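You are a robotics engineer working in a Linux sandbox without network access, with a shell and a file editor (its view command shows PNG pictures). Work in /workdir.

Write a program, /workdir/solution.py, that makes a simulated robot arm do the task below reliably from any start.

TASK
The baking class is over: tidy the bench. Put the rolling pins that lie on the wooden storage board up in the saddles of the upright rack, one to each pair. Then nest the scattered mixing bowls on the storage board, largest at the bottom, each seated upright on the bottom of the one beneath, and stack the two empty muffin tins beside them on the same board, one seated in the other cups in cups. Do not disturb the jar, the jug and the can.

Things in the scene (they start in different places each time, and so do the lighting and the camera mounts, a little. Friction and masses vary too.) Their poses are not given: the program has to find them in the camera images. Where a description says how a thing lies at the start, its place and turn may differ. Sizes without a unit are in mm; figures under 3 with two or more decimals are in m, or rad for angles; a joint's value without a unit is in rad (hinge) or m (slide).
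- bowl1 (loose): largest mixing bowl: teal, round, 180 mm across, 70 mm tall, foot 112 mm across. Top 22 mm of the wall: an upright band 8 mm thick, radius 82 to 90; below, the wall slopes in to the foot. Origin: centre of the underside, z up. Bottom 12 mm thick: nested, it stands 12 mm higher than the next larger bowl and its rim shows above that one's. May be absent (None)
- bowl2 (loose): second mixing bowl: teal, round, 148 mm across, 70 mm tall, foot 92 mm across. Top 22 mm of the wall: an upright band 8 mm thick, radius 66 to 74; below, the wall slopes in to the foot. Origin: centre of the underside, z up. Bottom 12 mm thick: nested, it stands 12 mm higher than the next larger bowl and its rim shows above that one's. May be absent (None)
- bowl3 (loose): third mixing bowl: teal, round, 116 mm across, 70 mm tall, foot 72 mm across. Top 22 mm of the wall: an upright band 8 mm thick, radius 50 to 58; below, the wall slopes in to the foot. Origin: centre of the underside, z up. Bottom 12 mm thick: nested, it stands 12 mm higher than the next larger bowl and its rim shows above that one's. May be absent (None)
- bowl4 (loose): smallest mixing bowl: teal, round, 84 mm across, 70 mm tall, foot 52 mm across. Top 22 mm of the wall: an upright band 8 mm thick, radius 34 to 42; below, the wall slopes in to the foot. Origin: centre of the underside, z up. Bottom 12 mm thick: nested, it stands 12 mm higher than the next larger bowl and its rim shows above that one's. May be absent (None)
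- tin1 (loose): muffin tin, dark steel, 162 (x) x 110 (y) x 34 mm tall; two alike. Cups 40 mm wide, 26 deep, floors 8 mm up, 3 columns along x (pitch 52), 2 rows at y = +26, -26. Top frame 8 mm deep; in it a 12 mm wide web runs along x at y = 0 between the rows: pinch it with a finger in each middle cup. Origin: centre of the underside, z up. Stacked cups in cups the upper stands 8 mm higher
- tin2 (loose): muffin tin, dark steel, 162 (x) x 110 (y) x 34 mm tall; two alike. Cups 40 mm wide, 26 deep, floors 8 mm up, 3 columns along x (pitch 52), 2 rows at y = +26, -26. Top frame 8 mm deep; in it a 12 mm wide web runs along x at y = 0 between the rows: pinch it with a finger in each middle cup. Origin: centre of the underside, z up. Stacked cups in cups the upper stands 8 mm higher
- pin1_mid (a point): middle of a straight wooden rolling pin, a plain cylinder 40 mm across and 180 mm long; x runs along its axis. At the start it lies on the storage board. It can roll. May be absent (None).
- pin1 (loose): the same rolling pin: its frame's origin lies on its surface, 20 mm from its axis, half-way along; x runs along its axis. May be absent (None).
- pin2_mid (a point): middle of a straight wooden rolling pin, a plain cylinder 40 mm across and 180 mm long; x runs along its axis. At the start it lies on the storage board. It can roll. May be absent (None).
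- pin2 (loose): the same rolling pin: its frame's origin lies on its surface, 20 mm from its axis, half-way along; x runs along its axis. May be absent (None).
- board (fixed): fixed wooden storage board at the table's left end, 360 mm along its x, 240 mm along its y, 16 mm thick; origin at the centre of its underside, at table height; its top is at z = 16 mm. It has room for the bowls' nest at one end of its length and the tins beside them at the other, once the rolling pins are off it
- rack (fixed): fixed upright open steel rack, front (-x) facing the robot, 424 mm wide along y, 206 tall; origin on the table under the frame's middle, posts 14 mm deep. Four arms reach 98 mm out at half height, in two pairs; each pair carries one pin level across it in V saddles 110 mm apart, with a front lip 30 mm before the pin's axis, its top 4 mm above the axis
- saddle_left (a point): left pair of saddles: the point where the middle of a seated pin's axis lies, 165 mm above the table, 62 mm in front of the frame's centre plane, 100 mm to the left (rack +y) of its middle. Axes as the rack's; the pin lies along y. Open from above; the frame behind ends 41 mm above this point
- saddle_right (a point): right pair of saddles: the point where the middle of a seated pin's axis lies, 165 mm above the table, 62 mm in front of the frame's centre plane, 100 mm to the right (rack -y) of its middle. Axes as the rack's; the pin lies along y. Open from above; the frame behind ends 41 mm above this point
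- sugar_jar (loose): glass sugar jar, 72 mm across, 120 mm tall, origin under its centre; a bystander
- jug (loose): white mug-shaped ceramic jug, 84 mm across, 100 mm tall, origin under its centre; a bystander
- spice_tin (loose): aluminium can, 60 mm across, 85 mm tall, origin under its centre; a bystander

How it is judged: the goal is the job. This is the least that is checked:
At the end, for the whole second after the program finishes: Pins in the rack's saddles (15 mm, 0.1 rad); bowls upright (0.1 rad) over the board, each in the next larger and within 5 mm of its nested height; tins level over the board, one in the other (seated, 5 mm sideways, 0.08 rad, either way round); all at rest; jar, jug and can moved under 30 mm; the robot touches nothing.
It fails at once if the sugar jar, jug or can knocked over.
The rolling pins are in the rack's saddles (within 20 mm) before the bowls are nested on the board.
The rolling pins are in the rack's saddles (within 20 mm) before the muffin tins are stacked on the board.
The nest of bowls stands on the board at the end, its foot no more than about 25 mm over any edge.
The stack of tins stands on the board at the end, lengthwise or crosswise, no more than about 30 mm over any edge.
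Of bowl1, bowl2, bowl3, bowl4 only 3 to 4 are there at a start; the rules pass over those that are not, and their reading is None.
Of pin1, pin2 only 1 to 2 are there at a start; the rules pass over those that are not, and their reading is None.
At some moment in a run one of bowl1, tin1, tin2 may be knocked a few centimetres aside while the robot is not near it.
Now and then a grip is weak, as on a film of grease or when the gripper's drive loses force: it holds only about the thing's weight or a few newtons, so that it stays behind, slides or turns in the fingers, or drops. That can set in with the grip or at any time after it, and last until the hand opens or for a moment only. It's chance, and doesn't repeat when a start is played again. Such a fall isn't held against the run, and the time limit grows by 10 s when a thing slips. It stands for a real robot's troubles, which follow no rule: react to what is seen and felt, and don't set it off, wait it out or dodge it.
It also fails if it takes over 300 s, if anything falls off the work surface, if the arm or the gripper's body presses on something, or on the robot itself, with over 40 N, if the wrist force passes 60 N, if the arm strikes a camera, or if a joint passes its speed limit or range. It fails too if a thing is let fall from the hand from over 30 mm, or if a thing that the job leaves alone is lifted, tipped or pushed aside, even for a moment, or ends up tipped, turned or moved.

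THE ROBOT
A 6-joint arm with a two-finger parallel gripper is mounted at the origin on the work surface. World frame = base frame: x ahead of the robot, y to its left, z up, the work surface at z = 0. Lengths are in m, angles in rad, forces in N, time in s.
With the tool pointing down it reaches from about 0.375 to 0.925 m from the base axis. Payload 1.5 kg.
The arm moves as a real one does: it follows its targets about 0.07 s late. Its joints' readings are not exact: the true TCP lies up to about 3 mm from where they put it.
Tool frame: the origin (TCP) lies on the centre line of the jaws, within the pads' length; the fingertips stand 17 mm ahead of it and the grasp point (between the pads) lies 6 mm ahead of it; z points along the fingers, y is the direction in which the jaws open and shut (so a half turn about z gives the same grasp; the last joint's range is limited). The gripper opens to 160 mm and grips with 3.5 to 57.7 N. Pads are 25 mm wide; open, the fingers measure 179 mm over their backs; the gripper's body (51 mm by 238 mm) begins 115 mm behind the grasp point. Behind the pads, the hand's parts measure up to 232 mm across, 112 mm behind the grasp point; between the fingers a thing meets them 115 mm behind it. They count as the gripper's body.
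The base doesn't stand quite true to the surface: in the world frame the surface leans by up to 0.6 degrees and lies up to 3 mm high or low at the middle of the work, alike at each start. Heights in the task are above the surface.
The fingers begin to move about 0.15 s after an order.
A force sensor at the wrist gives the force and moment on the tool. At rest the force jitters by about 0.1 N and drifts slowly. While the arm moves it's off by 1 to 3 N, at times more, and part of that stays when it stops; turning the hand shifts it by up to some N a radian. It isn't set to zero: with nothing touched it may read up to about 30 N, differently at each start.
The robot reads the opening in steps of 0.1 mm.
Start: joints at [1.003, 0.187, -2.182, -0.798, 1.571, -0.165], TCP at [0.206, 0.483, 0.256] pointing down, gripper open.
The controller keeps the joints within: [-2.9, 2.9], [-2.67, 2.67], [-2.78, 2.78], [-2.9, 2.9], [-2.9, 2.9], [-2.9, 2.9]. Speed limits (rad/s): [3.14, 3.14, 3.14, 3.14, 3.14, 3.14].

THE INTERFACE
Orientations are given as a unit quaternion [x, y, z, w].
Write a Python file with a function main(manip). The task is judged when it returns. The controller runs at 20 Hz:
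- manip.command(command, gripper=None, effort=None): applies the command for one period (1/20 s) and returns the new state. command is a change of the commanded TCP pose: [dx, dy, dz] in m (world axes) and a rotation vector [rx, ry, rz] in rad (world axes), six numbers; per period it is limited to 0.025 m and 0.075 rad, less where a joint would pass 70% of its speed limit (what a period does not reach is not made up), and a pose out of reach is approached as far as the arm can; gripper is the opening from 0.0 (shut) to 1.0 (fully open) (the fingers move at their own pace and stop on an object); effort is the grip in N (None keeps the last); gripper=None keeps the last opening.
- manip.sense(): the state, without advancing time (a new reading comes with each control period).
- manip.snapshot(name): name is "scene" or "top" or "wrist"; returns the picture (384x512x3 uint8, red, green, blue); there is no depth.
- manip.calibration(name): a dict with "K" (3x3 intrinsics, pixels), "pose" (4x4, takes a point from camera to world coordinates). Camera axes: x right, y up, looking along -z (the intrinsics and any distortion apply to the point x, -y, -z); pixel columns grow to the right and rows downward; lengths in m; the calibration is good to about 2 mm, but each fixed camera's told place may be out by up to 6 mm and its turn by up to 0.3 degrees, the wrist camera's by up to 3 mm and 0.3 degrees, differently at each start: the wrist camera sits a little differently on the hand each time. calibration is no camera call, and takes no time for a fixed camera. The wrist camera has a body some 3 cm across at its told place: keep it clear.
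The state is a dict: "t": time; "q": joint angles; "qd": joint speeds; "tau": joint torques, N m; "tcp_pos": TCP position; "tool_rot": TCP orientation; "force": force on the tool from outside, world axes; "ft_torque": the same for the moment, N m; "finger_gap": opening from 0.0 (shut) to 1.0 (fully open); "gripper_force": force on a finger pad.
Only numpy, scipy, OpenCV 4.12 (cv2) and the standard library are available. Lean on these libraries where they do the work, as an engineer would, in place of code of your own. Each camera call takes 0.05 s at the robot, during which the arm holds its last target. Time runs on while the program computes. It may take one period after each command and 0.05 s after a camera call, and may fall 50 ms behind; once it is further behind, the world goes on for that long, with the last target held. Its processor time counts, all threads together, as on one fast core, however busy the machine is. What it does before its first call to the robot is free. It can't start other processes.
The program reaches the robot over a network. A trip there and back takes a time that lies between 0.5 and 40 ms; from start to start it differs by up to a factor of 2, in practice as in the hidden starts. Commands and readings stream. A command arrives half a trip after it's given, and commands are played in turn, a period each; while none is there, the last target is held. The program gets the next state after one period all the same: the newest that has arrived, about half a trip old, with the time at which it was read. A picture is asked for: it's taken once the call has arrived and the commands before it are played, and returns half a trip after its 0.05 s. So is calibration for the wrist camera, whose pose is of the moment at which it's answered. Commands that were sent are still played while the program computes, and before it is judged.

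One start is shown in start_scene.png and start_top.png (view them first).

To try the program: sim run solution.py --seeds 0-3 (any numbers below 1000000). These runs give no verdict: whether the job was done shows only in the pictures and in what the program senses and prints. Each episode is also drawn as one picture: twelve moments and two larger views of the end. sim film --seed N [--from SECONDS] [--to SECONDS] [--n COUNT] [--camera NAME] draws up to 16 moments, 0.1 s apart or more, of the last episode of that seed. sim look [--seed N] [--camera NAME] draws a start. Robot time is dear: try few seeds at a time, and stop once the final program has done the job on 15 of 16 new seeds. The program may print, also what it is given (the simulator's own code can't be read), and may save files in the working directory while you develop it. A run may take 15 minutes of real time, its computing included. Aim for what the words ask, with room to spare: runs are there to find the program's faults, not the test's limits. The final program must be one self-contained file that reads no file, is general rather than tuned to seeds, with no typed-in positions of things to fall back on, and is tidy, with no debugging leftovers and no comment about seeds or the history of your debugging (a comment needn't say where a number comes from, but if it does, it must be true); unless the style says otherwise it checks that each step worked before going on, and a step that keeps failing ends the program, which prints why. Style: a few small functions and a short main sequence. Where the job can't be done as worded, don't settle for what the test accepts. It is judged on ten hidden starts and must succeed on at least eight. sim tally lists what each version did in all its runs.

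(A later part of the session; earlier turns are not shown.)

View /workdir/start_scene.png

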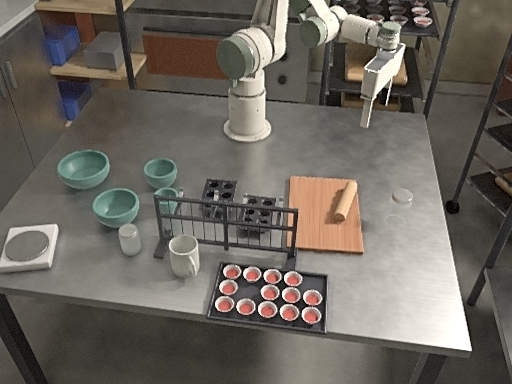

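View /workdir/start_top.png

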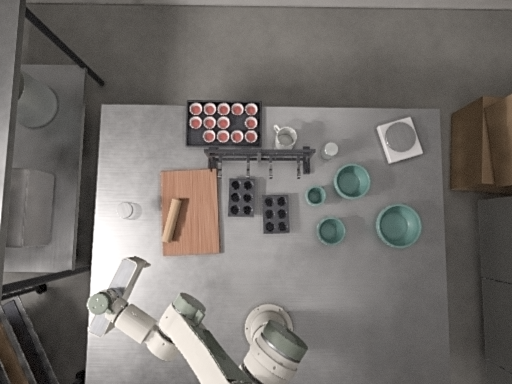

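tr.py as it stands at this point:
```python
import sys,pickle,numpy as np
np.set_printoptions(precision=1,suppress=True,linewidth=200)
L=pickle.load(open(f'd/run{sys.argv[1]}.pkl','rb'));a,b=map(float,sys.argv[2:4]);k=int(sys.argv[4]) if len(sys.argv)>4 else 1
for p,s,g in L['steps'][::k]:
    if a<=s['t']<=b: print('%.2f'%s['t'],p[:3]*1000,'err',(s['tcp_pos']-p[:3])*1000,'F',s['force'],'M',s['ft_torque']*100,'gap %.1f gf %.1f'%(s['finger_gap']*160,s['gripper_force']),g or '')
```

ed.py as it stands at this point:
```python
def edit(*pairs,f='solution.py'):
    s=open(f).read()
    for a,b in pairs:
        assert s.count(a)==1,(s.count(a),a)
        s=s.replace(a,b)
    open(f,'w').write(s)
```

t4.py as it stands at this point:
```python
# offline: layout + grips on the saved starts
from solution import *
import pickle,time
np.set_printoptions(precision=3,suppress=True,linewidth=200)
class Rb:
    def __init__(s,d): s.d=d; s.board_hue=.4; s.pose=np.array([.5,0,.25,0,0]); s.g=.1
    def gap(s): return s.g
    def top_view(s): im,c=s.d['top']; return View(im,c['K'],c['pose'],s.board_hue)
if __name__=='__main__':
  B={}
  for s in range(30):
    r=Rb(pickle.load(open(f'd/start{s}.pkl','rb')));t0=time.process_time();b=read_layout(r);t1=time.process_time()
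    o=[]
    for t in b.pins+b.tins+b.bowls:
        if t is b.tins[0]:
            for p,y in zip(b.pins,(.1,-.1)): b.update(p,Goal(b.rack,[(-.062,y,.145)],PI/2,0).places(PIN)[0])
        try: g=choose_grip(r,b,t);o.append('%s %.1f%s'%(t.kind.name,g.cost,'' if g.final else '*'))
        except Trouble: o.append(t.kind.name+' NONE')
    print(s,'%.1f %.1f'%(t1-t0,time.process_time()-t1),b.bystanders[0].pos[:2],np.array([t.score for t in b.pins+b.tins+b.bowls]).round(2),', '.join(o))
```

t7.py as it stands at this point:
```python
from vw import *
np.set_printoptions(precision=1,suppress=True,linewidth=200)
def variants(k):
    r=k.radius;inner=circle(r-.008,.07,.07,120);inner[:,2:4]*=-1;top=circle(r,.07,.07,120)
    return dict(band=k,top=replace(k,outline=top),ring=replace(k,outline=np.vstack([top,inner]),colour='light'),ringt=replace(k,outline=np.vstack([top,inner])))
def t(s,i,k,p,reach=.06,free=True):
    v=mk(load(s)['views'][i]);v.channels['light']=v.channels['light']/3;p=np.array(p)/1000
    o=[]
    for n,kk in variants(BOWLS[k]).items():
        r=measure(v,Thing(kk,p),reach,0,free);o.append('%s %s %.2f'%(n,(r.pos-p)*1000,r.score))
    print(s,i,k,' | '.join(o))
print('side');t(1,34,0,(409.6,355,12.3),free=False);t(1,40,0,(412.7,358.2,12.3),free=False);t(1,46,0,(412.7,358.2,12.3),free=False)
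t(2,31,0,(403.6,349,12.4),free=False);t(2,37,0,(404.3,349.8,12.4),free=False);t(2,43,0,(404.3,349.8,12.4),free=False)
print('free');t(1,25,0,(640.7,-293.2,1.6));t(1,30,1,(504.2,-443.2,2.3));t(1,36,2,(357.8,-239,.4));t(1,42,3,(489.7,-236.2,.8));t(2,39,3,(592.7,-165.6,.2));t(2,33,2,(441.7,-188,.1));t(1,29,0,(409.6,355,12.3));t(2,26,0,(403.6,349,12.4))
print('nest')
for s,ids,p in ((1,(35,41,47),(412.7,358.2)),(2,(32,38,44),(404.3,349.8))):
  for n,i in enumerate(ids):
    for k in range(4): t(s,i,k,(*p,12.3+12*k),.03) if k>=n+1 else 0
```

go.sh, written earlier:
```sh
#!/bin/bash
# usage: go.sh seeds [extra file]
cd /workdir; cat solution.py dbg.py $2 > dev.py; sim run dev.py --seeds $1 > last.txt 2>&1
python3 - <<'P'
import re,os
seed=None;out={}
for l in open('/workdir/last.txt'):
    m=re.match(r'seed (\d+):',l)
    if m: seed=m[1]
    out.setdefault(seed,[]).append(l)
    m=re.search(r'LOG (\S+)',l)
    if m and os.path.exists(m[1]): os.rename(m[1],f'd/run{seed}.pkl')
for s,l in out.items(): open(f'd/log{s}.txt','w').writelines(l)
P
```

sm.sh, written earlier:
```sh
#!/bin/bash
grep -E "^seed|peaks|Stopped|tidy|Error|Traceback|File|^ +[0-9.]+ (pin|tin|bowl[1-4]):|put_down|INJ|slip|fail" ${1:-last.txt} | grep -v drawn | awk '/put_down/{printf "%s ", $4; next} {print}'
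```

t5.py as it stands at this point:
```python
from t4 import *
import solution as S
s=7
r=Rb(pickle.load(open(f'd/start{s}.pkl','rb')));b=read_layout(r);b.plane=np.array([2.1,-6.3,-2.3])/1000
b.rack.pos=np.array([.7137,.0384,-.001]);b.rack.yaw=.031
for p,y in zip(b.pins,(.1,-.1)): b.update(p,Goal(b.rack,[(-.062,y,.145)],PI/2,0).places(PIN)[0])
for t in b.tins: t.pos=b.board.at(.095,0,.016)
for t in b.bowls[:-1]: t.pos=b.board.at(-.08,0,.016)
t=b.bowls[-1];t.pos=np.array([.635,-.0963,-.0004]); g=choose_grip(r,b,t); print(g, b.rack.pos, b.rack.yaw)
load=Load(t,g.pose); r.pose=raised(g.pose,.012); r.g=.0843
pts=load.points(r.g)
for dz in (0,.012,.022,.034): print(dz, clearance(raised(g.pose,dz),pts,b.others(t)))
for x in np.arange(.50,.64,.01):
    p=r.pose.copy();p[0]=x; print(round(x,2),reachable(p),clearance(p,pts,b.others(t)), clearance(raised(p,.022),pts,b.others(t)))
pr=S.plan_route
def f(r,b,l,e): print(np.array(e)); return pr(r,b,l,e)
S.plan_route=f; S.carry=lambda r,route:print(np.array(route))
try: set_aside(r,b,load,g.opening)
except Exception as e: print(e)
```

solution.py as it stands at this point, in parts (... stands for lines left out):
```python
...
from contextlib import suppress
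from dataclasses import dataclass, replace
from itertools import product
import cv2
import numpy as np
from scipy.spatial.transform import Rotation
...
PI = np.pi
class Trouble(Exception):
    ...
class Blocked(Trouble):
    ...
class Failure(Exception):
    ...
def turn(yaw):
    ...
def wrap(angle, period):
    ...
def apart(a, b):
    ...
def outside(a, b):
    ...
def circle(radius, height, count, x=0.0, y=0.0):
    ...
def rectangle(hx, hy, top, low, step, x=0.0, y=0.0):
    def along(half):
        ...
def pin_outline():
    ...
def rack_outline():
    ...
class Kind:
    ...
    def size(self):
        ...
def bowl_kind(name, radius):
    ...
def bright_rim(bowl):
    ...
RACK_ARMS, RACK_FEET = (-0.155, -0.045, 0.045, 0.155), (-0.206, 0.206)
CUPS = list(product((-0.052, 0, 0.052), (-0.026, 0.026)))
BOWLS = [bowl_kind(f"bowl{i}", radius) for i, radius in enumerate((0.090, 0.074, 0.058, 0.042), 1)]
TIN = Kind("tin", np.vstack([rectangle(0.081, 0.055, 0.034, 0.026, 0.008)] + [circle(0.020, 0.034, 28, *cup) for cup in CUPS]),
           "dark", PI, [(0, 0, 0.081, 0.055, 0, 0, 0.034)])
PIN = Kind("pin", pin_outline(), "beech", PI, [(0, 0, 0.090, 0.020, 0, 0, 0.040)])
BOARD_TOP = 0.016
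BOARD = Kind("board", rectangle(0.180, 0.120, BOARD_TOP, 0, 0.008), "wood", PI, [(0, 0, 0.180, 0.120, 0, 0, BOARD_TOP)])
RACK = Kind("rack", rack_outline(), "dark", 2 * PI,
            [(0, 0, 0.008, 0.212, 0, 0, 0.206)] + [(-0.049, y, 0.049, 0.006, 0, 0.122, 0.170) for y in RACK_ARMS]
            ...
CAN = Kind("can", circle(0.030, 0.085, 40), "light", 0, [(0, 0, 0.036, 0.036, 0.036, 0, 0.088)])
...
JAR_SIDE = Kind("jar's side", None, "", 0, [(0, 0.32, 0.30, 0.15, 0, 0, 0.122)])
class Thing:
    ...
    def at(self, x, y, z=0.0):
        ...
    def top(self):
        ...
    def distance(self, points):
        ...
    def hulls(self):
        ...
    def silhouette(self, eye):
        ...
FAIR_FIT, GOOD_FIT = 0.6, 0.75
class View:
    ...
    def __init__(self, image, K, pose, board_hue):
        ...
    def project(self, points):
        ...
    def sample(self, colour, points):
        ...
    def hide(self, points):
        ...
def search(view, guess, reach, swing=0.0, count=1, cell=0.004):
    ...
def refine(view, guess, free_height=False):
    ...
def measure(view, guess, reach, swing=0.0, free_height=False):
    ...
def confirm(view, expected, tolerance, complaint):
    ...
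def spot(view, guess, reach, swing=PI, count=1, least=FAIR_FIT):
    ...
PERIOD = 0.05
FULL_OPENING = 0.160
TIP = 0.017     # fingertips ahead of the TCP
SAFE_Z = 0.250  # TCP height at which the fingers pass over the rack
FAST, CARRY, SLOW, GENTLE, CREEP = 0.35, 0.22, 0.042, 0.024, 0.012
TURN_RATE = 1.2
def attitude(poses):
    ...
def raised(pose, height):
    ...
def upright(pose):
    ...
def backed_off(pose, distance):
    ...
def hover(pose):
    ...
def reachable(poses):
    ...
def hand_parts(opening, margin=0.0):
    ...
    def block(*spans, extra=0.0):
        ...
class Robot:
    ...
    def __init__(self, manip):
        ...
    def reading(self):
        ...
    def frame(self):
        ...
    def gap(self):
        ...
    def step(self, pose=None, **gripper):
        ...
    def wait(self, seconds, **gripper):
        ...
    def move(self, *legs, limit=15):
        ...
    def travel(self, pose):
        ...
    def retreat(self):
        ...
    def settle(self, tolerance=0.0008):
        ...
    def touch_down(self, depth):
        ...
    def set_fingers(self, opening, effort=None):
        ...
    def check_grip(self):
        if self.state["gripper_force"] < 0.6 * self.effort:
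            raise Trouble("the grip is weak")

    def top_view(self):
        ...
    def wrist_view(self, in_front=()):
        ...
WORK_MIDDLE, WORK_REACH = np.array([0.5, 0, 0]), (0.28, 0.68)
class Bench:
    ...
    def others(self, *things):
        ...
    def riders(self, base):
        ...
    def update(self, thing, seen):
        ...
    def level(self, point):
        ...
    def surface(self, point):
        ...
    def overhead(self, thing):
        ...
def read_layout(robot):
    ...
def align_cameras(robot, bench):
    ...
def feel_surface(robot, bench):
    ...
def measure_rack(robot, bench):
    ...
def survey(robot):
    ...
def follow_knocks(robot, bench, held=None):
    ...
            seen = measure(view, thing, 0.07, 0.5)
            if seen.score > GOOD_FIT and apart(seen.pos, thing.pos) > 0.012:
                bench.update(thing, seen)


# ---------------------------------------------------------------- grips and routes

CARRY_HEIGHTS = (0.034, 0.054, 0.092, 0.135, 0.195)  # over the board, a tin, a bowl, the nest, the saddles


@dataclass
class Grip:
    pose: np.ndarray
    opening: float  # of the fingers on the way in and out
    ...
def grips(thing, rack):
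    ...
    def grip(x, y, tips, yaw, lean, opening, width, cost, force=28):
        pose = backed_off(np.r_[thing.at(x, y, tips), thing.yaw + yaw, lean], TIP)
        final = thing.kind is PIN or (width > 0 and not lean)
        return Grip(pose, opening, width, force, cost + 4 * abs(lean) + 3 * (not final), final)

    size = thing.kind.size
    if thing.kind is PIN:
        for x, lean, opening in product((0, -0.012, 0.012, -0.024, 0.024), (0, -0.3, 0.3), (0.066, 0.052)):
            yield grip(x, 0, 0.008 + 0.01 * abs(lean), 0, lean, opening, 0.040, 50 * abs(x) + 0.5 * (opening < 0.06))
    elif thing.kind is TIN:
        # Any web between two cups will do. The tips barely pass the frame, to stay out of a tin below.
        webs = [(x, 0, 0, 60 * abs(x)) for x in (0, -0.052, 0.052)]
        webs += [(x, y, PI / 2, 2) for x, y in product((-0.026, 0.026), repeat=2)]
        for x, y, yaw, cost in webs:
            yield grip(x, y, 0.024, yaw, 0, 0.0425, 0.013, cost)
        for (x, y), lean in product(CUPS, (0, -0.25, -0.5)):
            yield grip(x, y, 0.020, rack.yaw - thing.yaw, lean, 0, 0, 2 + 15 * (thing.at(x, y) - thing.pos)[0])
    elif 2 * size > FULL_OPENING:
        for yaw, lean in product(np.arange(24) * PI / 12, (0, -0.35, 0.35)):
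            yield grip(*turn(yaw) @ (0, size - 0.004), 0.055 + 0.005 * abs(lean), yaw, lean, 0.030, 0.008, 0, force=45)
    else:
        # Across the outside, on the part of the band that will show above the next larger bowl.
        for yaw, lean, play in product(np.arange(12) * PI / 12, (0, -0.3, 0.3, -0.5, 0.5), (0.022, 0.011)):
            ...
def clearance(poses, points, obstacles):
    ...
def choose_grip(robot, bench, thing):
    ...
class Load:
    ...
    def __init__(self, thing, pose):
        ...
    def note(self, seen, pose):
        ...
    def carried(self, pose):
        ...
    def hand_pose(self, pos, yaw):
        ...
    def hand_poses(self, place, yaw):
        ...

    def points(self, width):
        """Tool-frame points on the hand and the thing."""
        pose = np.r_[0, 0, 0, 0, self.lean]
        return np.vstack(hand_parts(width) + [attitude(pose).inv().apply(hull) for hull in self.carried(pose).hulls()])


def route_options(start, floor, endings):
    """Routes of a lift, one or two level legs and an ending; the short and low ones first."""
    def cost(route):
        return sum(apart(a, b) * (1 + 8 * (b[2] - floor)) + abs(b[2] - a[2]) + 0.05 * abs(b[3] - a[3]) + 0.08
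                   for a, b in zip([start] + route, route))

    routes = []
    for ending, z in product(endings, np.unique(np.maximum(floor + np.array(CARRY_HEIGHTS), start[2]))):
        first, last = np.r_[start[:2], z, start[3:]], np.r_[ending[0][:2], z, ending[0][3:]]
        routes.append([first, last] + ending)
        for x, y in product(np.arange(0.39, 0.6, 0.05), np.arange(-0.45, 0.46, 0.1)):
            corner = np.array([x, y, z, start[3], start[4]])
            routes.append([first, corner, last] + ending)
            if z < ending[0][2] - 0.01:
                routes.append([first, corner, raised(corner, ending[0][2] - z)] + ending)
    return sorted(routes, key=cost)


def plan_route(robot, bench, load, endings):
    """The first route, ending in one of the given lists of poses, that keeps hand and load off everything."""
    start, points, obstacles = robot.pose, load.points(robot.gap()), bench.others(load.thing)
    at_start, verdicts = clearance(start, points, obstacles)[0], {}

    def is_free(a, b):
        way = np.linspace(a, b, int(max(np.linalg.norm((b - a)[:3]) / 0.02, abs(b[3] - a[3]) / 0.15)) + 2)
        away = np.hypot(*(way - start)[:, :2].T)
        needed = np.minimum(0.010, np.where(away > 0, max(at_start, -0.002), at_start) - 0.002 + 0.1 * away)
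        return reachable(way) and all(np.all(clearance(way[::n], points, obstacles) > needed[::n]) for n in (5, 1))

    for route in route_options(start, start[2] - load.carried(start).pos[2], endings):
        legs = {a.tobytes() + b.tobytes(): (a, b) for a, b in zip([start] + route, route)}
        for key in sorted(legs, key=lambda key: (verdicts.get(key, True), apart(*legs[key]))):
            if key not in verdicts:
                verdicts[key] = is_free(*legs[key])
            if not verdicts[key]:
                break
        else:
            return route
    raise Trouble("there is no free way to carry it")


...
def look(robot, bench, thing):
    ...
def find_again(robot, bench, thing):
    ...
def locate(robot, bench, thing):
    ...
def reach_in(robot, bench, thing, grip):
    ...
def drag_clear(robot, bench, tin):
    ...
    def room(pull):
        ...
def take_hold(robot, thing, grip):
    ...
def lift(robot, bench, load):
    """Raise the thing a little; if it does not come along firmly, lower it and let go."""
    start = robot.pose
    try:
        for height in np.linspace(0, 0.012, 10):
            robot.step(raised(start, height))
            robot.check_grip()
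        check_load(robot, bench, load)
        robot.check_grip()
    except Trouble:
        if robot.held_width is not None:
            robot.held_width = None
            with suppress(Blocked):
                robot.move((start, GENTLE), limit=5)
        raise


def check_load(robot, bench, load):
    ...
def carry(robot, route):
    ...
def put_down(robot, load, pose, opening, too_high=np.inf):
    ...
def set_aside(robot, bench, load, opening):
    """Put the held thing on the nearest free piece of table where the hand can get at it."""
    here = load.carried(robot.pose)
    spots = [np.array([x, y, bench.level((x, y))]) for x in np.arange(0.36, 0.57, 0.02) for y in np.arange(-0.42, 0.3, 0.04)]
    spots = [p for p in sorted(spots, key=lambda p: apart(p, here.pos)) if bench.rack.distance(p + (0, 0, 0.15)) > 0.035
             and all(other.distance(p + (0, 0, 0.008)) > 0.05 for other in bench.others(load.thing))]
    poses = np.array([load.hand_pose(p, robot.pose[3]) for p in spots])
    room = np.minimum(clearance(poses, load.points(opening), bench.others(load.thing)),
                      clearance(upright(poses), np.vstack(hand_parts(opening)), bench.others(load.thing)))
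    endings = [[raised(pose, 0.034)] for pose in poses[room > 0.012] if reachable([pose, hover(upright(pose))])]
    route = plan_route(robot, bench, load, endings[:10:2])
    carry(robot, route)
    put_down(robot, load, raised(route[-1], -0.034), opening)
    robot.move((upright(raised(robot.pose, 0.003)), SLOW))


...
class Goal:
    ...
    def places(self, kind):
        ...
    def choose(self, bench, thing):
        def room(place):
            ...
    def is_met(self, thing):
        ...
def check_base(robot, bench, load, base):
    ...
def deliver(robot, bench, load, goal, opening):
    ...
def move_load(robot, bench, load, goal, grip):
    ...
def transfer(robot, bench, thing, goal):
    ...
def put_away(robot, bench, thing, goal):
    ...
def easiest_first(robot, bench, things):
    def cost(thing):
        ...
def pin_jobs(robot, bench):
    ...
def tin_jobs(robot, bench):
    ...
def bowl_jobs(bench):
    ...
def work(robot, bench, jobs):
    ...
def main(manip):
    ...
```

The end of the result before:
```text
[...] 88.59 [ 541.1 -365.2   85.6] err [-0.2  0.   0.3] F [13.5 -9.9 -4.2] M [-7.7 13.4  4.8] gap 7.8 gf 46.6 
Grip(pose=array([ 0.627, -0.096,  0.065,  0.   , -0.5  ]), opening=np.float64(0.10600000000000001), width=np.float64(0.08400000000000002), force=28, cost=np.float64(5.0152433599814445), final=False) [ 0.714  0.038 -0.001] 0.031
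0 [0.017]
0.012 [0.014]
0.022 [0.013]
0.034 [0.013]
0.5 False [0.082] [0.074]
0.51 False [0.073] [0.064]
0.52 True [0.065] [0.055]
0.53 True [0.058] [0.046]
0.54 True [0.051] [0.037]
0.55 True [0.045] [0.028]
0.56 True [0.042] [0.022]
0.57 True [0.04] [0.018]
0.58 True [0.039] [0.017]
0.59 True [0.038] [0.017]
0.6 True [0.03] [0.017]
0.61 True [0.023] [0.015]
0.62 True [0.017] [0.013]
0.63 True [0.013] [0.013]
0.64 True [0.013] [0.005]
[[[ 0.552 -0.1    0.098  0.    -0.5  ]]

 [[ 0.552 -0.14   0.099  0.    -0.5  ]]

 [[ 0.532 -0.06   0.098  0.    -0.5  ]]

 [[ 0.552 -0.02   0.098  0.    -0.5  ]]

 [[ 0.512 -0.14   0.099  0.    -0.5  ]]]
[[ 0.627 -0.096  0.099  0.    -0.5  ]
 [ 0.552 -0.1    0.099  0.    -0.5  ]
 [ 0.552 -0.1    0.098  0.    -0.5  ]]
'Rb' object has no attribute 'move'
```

```bash
cd /workdir && sed -i 's/g=choose_grip(r,b,t); print/r.pose[3]=1.08; g=choose_grip(r,b,t); print/' t5.py && python3 t5.py; python3 tr.py 101 112.7 123 8
```

```text
Grip(pose=array([ 0.627, -0.098,  0.065,  0.262, -0.5  ]), opening=np.float64(0.10600000000000001), width=np.float64(0.08400000000000002), force=28, cost=np.float64(5.205385224079038), final=False) [ 0.714  0.038 -0.001] 0.031
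0 [0.015]
0.012 [0.016]
0.022 [0.014]
0.034 [0.007]
0.5 True [0.082] [0.074]
0.51 True [0.074] [0.065]
0.52 True [0.065] [0.055]
0.53 True [0.058] [0.046]
0.54 True [0.051] [0.037]
0.55 True [0.046] [0.029]
0.56 True [0.042] [0.022]
0.57 True [0.04] [0.018]
0.58 True [0.038] [0.017]
0.59 True [0.03] [0.017]
0.6 True [0.023] [0.014]
0.61 True [0.019] [0.013]
0.62 True [0.016] [0.014]
0.63 True [0.014] [0.004]
0.64 True [0.009] [0.]
[[[ 0.552 -0.102  0.098  0.262 -0.5  ]]

 [[ 0.552 -0.142  0.099  0.262 -0.5  ]]

 [[ 0.532 -0.062  0.098  0.262 -0.5  ]]

 [[ 0.552 -0.022  0.098  0.262 -0.5  ]]

 [[ 0.512 -0.102  0.098  0.262 -0.5  ]]]
there is no free way to carry it
112.73 [ 450.  -272.9   77.8] err [ 0.1 -0.   0. ] F [ 16.  -22.5  -5.5] M [ 41.8  54.9 -90.8] gap 116.1 gf 28.0 
113.13 [ 450.  -272.9   85.8] err [-0.1  0.1 -2.7] F [ 15.7 -22.4  -6.1] M [ 39.5  55.4 -90.9] gap 113.8 gf 17.3 
113.70 [ 450.  -272.9   90. ] err [-0.   0.1  0. ] F [ 15.8 -22.3  -6.4] M [ 41.8  54.1 -90.9] gap 113.8 gf 17.3 
114.10 [ 450.  -272.9  110.8] err [ 0.8 -0.5 -1.7] F [ 15.6 -21.3  -5.7] M [ 42.1  54.2 -90.6] gap 113.8 gf 17.3 
114.50 [ 445.1 -240.6  111. ] err [  2.7 -18.5  -0.5] F [ 15.5 -23.7  -6.8] M [ 28.3  54.8 -91.6] gap 113.8 gf 17.3 
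114.90 [ 432.  -155.3  111. ] err [  3.2 -20.4  -0.1] F [ 16.5 -22.7  -6.5] M [ 41.2  55.3 -91.6] gap 113.8 gf 17.3 
115.30 [418.8 -69.7 111. ] err [  3.6 -20.7   0.2] F [ 16.  -22.6  -6.8] M [ 41.   55.6 -91.3] gap 113.8 gf 17.3 
115.70 [405.7  15.9 111. ] err [  4.2 -20.9   1. ] F [ 16.  -22.3  -6.7] M [ 41.5  54.9 -91.5] gap 113.8 gf 17.3 
116.10 [392.6 101.4 111. ] err [  3.9 -20.7   1.1] F [ 15.8 -22.5  -6.1] M [ 41.2  56.  -92.1] gap 113.8 gf 17.3 
116.50 [382.9 164.5 111. ] err [ 0.8 -5.3  0.6] F [ 15.5 -20.9  -6.7] M [ 55.9  56.7 -92.3] gap 113.8 gf 17.3 
116.90 [382.7 165.6 133.6] err [ -2.1  -0.6 -16.8] F [ 14.8 -22.3  -8. ] M [ 41.4  54.5 -91.3] gap 113.8 gf 17.3 
117.30 [382.7 165.6 175.4] err [0.9 0.1 2. ] F [ 16.1 -22.3  -5.1] M [ 42.4  55.3 -90.5] gap 113.8 gf 17.3 
117.87 [382.7 165.8 175.4] err [-0.2 -0.4 -0.6] F [ 15.6 -22.1  -6.5] M [ 41.4  53.6 -91.5] gap 113.8 gf 17.3 
118.27 [369.2 216.3 175.4] err [  5.7 -20.3   0.5] F [ 15.4 -23.1  -6.2] M [ 37.8  53.7 -91.3] gap 113.8 gf 17.3 
118.67 [347.5 297.3 175.4] err [  5.1 -19.6   0.2] F [ 16.4 -22.4  -6.7] M [ 42.1  54.5 -91.8] gap 113.8 gf 17.3 
119.07 [339.3 328.  175.4] err [-0.4  0.2 -0.1] F [ 15.8 -21.8  -6.3] M [ 47.1  55.7 -91.6] gap 113.8 gf 17.3 
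119.47 [339.3 328.  171.2] err [0.4 0.3 3.3] F [ 15.9 -22.4  -6.3] M [ 41.6  54.1 -91.1] gap 113.8 gf 17.3 
119.87 [339.3 328.  155.4] err [0.1 0.  3.7] F [ 15.7 -22.3  -6.5] M [ 41.7  54.3 -90.9] gap 113.8 gf 17.3 
120.27 [339.3 328.  139.5] err [0.2 0.1 3.8] F [ 15.7 -22.5  -6.1] M [ 41.   54.3 -91.3] gap 113.8 gf 17.3 
120.67 [339.3 328.  128.5] err [0.2 0.1 2.3] F [ 15.6 -22.3  -6.4] M [ 42.1  53.8 -91. ] gap 113.8 gf 17.3 
121.07 [339.3 328.  119.3] err [0.2 0.1 2.3] F [ 15.7 -22.3  -6.3] M [ 41.5  53.8 -90.7] gap 113.8 gf 17.3 
121.47 [339.3 328.  110.1] err [0.2 0.1 2.3] F [ 16.  -22.2  -6.5] M [ 42.1  54.9 -90.7] gap 113.8 gf 17.3 
121.87 [339.3 328.  105.4] err [ 0.  -0.1 -0. ] F [ 15.4 -22.2  -6.5] M [ 41.8  53.7 -91.5] gap 113.8 gf 17.3 
122.27 [339.3 328.  102.4] err [0.2 0.1 1.5] F [ 15.7 -22.1  -6.4] M [ 41.6  54.8 -91.5] gap 113.8 gf 17.3 
122.67 [339.3 328.   97.6] err [0.5 0.2 1.6] F [ 15.8 -22.2  -4. ] M [ 37.3  50.7 -92.5] gap 113.8 gf 17.3
```

```bash
cd /workdir && python3 - <<'E'
from ed import edit
edit(
('< 0.6 * self.effort','< 0.75 * self.effort'),
('''CARRY_HEIGHTS = (0.034''','''LIFT = 0.012
CARRY_HEIGHTS = (0.034'''),
('def route_options(start, floor, endings):','def route_options(start, floor, endings, heights):'),
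('floor + np.array(CARRY_HEIGHTS)','floor + np.array(heights)'),
('def plan_route(robot, bench, load, endings):','def plan_route(robot, bench, load, endings, heights=CARRY_HEIGHTS):'),
('load.carried(start).pos[2], endings):','load.carried(start).pos[2], endings, heights):'),
('np.linspace(0, 0.012, 10)','np.linspace(0, LIFT, 10)'),
('endings[:10:2])','endings[:10:2], (LIFT,) + CARRY_HEIGHTS)'),
)
E
sed -i 's/def f(r,b,l,e): print(np.array(e)); return pr(r,b,l,e)/def f(r,b,l,e,h): return pr(r,b,l,e,h)/' t5.py; python3 t5.py | tail -5
cat > t7.py <<'E'
# offline: small bowls anywhere under/near the rack, any previous hand yaw
import solution as S, collections
from t4 import *
class Done(Exception): pass
def carry(r,route): r.route=route; raise Done
S.carry=carry; S.follow_knocks=lambda *a:None
rng=np.random.default_rng(0);C=collections.Counter()
pos={k:[] for k in range(4)}
for s in range(30):
    r=Rb(pickle.load(open(f'd/start{s}.pkl','rb')));b=read_layout(r);b.plane=np.zeros(3)
    for t in b.bowls: pos[BOWLS.index(t.kind)].append(turn(-b.rack.yaw)@(t.pos-b.rack.pos)[:2])
    if s==22: B=b;R=r
for k in pos: p=np.array(pos[k]); print(k,p.min(0),p.max(0),[q for q in p if q[0]>-.17 and q[1]>-.3])
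b,r=B,R
for p,y in zip(b.pins,(.1,-.1)): b.update(p,Goal(b.rack,[(-.062,y,.145)],PI/2,0).places(PIN)[0])
for t in b.tins: t.pos=b.board.at(.095,0,.016)
for t in b.bowls: t.pos=b.board.at(-.08,0,.016)
for t in b.bowls[1:]:
  print(t.kind.name)
  for x in np.arange(-.06,-.17,-.015):
    row=[]
    for y in np.arange(-.27,-.05,.02):
        t.pos=b.rack.at(x,y)
        if b.rack.distance(t.at(0,0,.01))<t.kind.size*.7+.01 or b.rack.distance(t.at(0,0,.055))<t.kind.size+.005: row.append(' '); continue
        r.pose=np.array([.4,.3,.25,rng.uniform(-1,1.2),0])
        try: g=choose_grip(r,b,t)
        except Trouble: row.append('G'); continue
        load=Load(t,g.pose); r.pose=raised(g.pose,.012); r.g=g.width
        try: (deliver(r,b,load,Goal(b.bowls[0],[(0,0,.012)],0,.012),g.opening) if g.final else set_aside(r,b,load,g.opening))
        except Done: row.append('.' if g.final else '*')
        except Trouble as e: row.append('F' if g.final else 'X')
    print('%.3f'%x,' '.join(row),flush=True)
  t.pos=b.board.at(-.08,0,.016)
E
python3 t7.py
```

```text
0.64 True [0.009] [0.]
[[ 0.627 -0.098  0.077  0.262 -0.5  ]
 [ 0.552 -0.102  0.077  0.262 -0.5  ]
 [ 0.552 -0.102  0.098  0.262 -0.5  ]]
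'Rb' object has no attribute 'move'
0 [-0.385 -0.577] [-0.059 -0.332] []
1 [-0.398 -0.539] [-0.043 -0.313] []
2 [-0.356 -0.338] [-0.055 -0.206] [array([-0.127, -0.273]), array([-0.153, -0.237]), array([-0.127, -0.292]), array([-0.142, -0.232]), array([-0.16 , -0.225]), array([-0.114, -0.286]), array([-0.138, -0.256]), array([-0.151, -0.209])]
3 [-0.385 -0.342] [-0.03  -0.099] [array([-0.126, -0.209]), array([-0.081, -0.129]), array([-0.148, -0.23 ]), array([-0.117, -0.228]), array([-0.13 , -0.099]), array([-0.125, -0.194]), array([-0.136, -0.211]), array([-0.115, -0.231]), array([-0.145, -0.227])]
bowl2
-0.060                        
-0.075                        
-0.090                        
-0.105                        
-0.120 .               . .    
-0.135 . . . . .       . .    
-0.150 . . . . . . . . . . . .
-0.165 . . . . . . . . . . . .
bowl3
-0.060                        
-0.075               * * * * *
-0.090 .           * * * * * *
-0.105 . .         * * * * * *
-0.120 . . . . . . . . . . . .
-0.135 . . . . . . . . . . . .
-0.150 . . . . . . . . . . . .
-0.165 . . . . . . . . . . . .
bowl4
-0.060 .           G G G G G G
-0.075 .           * * * * * *
-0.090 . .         * * * * * *
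-0.105 . . . . * * * * * * * *
-0.120 . . . . . . . . . . . .
-0.135 . . . . . . . . . . . .
-0.150 . . . . . . . . . . . .
-0.165 . . . . . . . . . . . .
```

```bash
cd /workdir && python3 - <<'E'
from ed import edit
edit(('(0, -0.3, 0.3, -0.5, 0.5), (0.022','(0, -0.3, 0.3, -0.5, 0.5, -0.7, 0.7), (0.022'))
E
sed -i 's/for t in b.bowls\[1:\]:/for t in b.bowls[3:]:/; s/np.arange(-.06,-.17,-.015)/np.arange(-.045,-.08,-.008)/' t7.py; python3 t7.py | tail -7
```

```text
3 [-0.385 -0.342] [-0.03  -0.099] [array([-0.126, -0.209]), array([-0.081, -0.129]), array([-0.148, -0.23 ]), array([-0.117, -0.228]), array([-0.13 , -0.099]), array([-0.125, -0.194]), array([-0.136, -0.211]), array([-0.115, -0.231]), array([-0.145, -0.227])]
bowl4
-0.045 .                      
-0.053 .                      
-0.061 .           * * * G G G
-0.069 .           * * * G * *
-0.077 .           * * * * * *
```

```bash
cd /workdir && cat > inj.py <<'E'

# test only: let things go in mid-carry, to try the recovery
_plan = dict(pin=[('carry', 1.6)], tin=[None, ('base', 0)], bowl1=[('carry', 2.0)], bowl3=[('base', 0)])
_st = dict(at=None, n=0)
_step = Robot.step
def _s(self, pose=None, **g):
    if _st['at'] is not None and self.state['t'] >= _st['at']:
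        if _st['n'] == 0: _st['g'] = self.gap() + .006; print('INJ drop at', self.pose[:3] * 1000)
        _st['n'] += 1; g = dict(gripper=min(_st['g'] / .16, 1))
        if _st['n'] > 5: g = dict(gripper=0); _st.update(at=None, n=0)
    return _step(self, pose, **g)
Robot.step = _s
_dl, _pr, _cb = deliver, plan_route, check_base
def deliver(robot, bench, load, *a):
    q = _plan.get(load.thing.kind.name); _st['ev'] = q.pop(0) if q else None
    return _dl(robot, bench, load, *a)
def plan_route(robot, *a):
    r = _pr(robot, *a); robot.step()
    if _st.get('ev') and _st['ev'][0] == 'carry': _st['at'] = robot.state['t'] + _st['ev'][1]; _st['ev'] = None
    return r
def check_base(robot, *a):
    _cb(robot, *a)
    if _st.get('ev'): _st['at'] = robot.state['t'] + 1.3; _st['ev'] = None
E
./go.sh 7; ./sm.sh; ./go.sh 103 inj.py; ./sm.sh; grep drawn last.txt
```

```text
seed 7: ran (187.27 s, 3.19 s of it while the program computed)
  peaks (forces smoothed over 0.04 s; joint_speed as a share of its limit): {'wrist_N': 21.92, 'joint_speed': 0.47}
8.4 1.1 -0.0       89.7 tin: the grip is weak
0.7 -0.5 -0.6 -0.2 -0.3      185.9 The bench is tidy.
seed 103: ran (12.33 s, 1.44 s of it while the program computed)
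  peaks (forces smoothed over 0.04 s; joint_speed as a share of its limit): {'wrist_N': 21.9, 'joint_speed': 0.41}
      11.0 Stopped: something was in the way
seed 103 drawn, picture: /workdir/pics/film_53_103.png
```

```bash
cd /workdir && cat d/log103.txt; python3 tr.py 103 9.0 11; grep -B8 -A6 "miss 8.4" d/log7.txt
```

View /workdir/pics/film_53_103.png

```text
seed 103: ran (12.33 s, 1.44 s of it while the program computed)
  peaks (forces smoothed over 0.04 s; joint_speed as a share of its limit): {'wrist_N': 21.9, 'joint_speed': 0.41}
  printed:
       0.0 read_layout ['board [480.  352.4   0. ] yaw 0.085 s 1.00', 'rack [698.2  15.5   0. ] yaw 0.018 s 0.52', 'pin [434.6 362.8  16. ] yaw 1.158 s 1.00', 'tin [457.7 102.5   0. ] yaw 1.560 s 0.86', 'tin [590.6 114.1   0. ] yaw -1.431 s 0.81', 'bowl2 [ 512.6 -407.2    0. ] yaw 0.000 s 1.00', 'bowl3 [ 394.6 -263.4    0. ] yaw 0.000 s 1.00', 'bowl4 [517.3 -99.    0. ] yaw 0.000 s 1.00', 'can [ 715.3 -489.8    0. ] yaw 0.000 s 0.00', "jar's side [480.  352.4   0. ] yaw 0.085 s 1.00"] cpu 2.46
       4.3    v2 board [484.1 342.3  -5.5] yaw 0.094 s 1.00 d [ 1.1 -1.1 -5.5]
       7.6    v3 board [478.9 344.8  -6.4] yaw 0.094 s 1.00 d [-1.1  1.4 -6.4]
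       7.6 align_cameras mount [  72.4   -7.6 -181.8] board board [481.5 343.5  -5.9] yaw 0.094 s 1.00 cpu 0.19
      11.0 Stopped: something was in the way
      11.0 LOG d/r_228215637668.pkl
seed 103 drawn, picture: /workdir/pics/film_53_103.png
1 run
9.00 [595.4 315.  135. ] err [-10.9   3.3   7.9] F [ 1.2 -0.9 16.7] M [-57.2 -11.3   2.7] gap 0.4 gf 0.0 
9.05 [600.3 313.4 130.1] err [-10.8   3.2   7.8] F [ 2.8 -1.3 16.4] M [-55.1 -15.5   3.2] gap 0.4 gf 0.0 
9.10 [604.9 311.9 125.5] err [-10.4   3.1   7.3] F [ 1.7 -0.8 15.6] M [-54.2 -17.6   3.2] gap 0.4 gf 0.0 
9.15 [608.8 310.6 121.6] err [-9.5  2.7  6.1] F [ 1.1 -1.1 14.4] M [-53.5 -21.7   2.8] gap 0.4 gf 0.0 
9.20 [611.8 309.6 118.6] err [-8.   2.1  4.3] F [ 1.6 -1.3 14.6] M [-54.2 -26.7   3.4] gap 0.4 gf 0.0 
9.25 [613.8 309.  116.6] err [-6.2  1.2  2. ] F [ 2.7 -1.4 15.1] M [-52.8 -29.4   3.9] gap 0.4 gf 0.0 
9.30 [614.9 308.6 115.5] err [-4.4  0.4 -0.4] F [ 2.5 -1.5 15.5] M [-54.2 -33.3   3.5] gap 0.4 gf 0.0 
9.35 [615.3 308.5 115.1] err [-2.9 -0.3 -2.3] F [ 2.2 -1.6 14.9] M [-52.2 -33.5   3.2] gap 0.4 gf 0.0 
9.40 [615.4 308.5 115. ] err [-1.9 -0.6 -3.3] F [ 2.  -1.6 14.7] M [-51.7 -32.7   2.9] gap 0.4 gf 0.0 
9.45 [615.4 308.5 114.8] err [-1.3 -0.6 -3.2] F [ 1.9 -1.5 14.8] M [-50.7 -31.2   2.1] gap 0.4 gf 0.0 
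9.50 [615.4 308.5 113.8] err [-0.9 -0.3 -1.5] F [ 1.7 -1.6 15.4] M [-50.5 -29.6   3.4] gap 0.4 gf 0.0 
9.55 [615.4 308.5 111.4] err [-0.5  0.   1.5] F [ 1.8 -1.3 15.7] M [-47.7 -30.    3.6] gap 0.4 gf 0.0 
9.60 [615.4 308.5 107. ] err [0.1 0.  6.1] F [ 1.  -1.7 15.6] M [-51.4 -26.1   2.7] gap 0.4 gf 0.0 
9.65 [615.4 308.5 100.4] err [ 1.4  0.5 12.4] F [ 1.8 -1.6 16.5] M [-51.  -29.3   2.4] gap 0.4 gf 0.0 
9.70 [615.4 308.5  92. ] err [ 2.7  1.2 18.4] F [ 2.1 -0.5 18.3] M [-48.5 -33.1   2.8] gap 0.4 gf 0.0 
9.75 [615.4 308.5  82.8] err [ 3.1  1.3 21.5] F [ 2.3 -0.8 17.9] M [-48.9 -33.9   2.3] gap 0.4 gf 0.0 
9.80 [615.4 308.5  74. ] err [ 2.3  0.8 20.9] F [ 1.4 -1.5 17. ] M [-51.5 -31.4   2.4] gap 0.4 gf 0.0 
9.85 [615.4 308.5  66.6] err [ 1.   0.4 17.3] F [ 1.1 -0.6 16.1] M [-50.8 -29.1   2.2] gap 0.4 gf 0.0 
9.90 [615.4 308.5  61. ] err [-0.3 -0.  12.3] F [ 2.4 -0.6 15. ] M [-49.9 -28.6   3.5] gap 0.4 gf 0.0 
9.95 [615.4 308.5  57. ] err [-1.2 -0.5  7.4] F [ 1.6 -0.9 15.1] M [-50.3 -29.6   2.9] gap 0.4 gf 0.0 
10.00 [615.4 308.5  54.2] err [-1.9 -0.8  3.5] F [ 2.4 -1.7 14.1] M [-52.6 -29.6   2.9] gap 0.4 gf 0.0 
10.05 [615.4 308.5  52.1] err [-2.1 -0.7  1.5] F [ 1.7 -1.5 14.3] M [-52.1 -28.4   2.8] gap 0.4 gf 0.0 
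10.10 [615.4 308.5  50.1] err [-1.7 -0.5  1.5] F [ 1.7 -1.3 15. ] M [-51.3 -27.3   2.5] gap 0.4 gf 0.0 
10.15 [615.4 308.5  48.1] err [-0.6 -0.2  2.9] F [ 2.  -1.3 15.9] M [-51.2 -30.3   2.1] gap 0.4 gf 0.0 
10.20 [615.4 308.5  46.1] err [0.5 0.2 4.4] F [ 1.8 -1.5 16.2] M [-50.8 -30.7   2.8] gap 0.4 gf 0.0 
10.25 [615.4 308.5  44.3] err [ 1.7 -0.2  5.6] F [-0.2 -1.5 22.2] M [-128.2   -9.2  -17.8] gap 0.4 gf 0.0 
10.30 [615.4 308.5  42.7] err [ 3.3 -0.3  7. ] F [-1.  -1.1 27.6] M [-181.6    3.9  -30.1] gap 0.4 gf 0.0 
10.35 [615.4 308.5  41.5] err [ 5.  -0.6  8. ] F [-2.2 -0.8 32.9] M [-239.4   19.5  -46.8] gap 0.4 gf 0.0 
10.40 [615.4 308.5  48.1] err [ 6.4 -0.8  1.3] F [-3.3 -0.8 36.5] M [-286.7   29.2  -55.7] gap 0.4 gf 0.0 
10.45 [615.4 308.5  50.1] err [ 6.8 -0.9 -0.7] F [-1.4 -0.6 35.8] M [-281.9    7.7  -49.5] gap 0.4 gf 0.0 
10.50 [615.4 308.5  52.1] err [ 4.1 -0.  -2. ] F [ 2.9 -1.9 17.5] M [-84.9 -38.2   9. ] gap 0.4 gf 0.0 
10.55 [615.4 308.5  52.1] err [ 1.9  0.3 -0.8] F [ 1.9 -2.1 15. ] M [-61.3 -26.8   3. ] gap 0.4 gf 0.0 
10.60 [615.4 308.5  52.1] err [1.4 0.7 0.9] F [ 1.1 -1.2 15.9] M [-50.6 -22.7   2.8] gap 0.4 gf 0.0 
10.65 [615.4 308.5  52.1] err [2.1 0.7 2.2] F [ 2.  -1.1 17.1] M [-47.1 -33.4   2.5] gap 0.4 gf 0.0 
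10.70 [615.4 308.5  52.1] err [1.8 0.2 1.6] F [ 2.2 -1.5 15.9] M [-51.4 -33.    3.7] gap 0.4 gf 0.0 
10.75 [615.4 308.5  52.1] err [ 0.7 -0.   0.6] F [ 1.2 -1.3 14.8] M [-49.8 -26.2   2.6] gap 0.4 gf 0.0 
10.80 [615.4 308.5  52.1] err [0.4 0.1 0.4] F [ 1.5 -1.1 15.5] M [-47.9 -27.8   2.4] gap 0.4 gf 0.0 
10.85 [615.4 308.5  52.1] err [ 0.5 -0.   0.5] F [ 1.8 -1.4 15.6] M [-50.9 -30.5   1.8] gap 0.4 gf 0.0 
10.90 [615.4 308.5  52.1] err [ 0.5 -0.2  0.4] F [ 2.  -1.6 15.6] M [-51.9 -31.    2.9] gap 0.4 gf 0.0 
10.95 [615.4 308.5  52.1] err [ 0.4 -0.   0.3] F [ 1.7 -1.3 15.7] M [-49.7 -29.3   3.4] gap 0.4 gf 0.0 
11.00 [615.4 308.5  52.1] err [0.4 0.  0.3] F [ 1.6 -1.3 15.5] M [-48.6 -28.2   2.8] gap 0.4 gf 0.0 
      25.9    v5 pin [387.3 364.5  12.2] yaw 0.250 s 0.98 d [-1.  -0.1  0. ]
      25.9 choose_grip pin [387.3 364.5  37.2] yaw 0.25 lean 0.00 open 66 cost 0.05 cpu 0.01
      28.4    v6 pin [387.2 364.8  12.2] yaw 0.258 s 0.97 d [-0.1  0.3  0. ]
      31.0 take_hold gap 39.4 F 28.0 cpu 0.01
      31.8    v7 pin [387.  365.7  24.8] yaw 0.245 s 1.00 d [-0.5  1.   0. ]
      31.8 follow_knocks [[413.0, -124.0], [542.0, 19.0], [568.0, -403.0]] cpu 0.04
      31.8 plan_route [[387, 365, 79, 14], [490, 50, 79, 14], [490, 50, 218, 14], [656, -63, 218, 92]] cpu 0.08
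      37.4    v9 pin [655.1 -64.6 192.6] yaw 1.607 s 0.98 d [ 0.3 -1.   0. ]
      42.0 put_down miss 8.4 cpu 0.06
      44.1    v10 pin [651.6 -63.4 147.3] yaw 1.600 s 0.90 d [-0.2  0.2  3.4]
      44.1    v10 pin [651.7 -64.8 143.9] yaw 1.600 s 0.89 d [ 0.1 -1.4  0. ]
      44.1 choose_grip pin [565.5 325.7  37.8] yaw 1.81 lean -0.00 open 66 cost 0.17 cpu 0.01
      46.0    v11 pin [564.3 324.6  21.3] yaw -1.321 s 1.00 d [-1.3  1.9  8.5]
      46.0    v11 pin [564.5 323.8  12.8] yaw -1.322 s 0.98 d [ 0.2 -0.7  0. ]
      46.0 choose_grip pin [564.5 323.8  37.8] yaw 1.82 lean -0.00 open 66 cost 0.13 cpu 0.01
```

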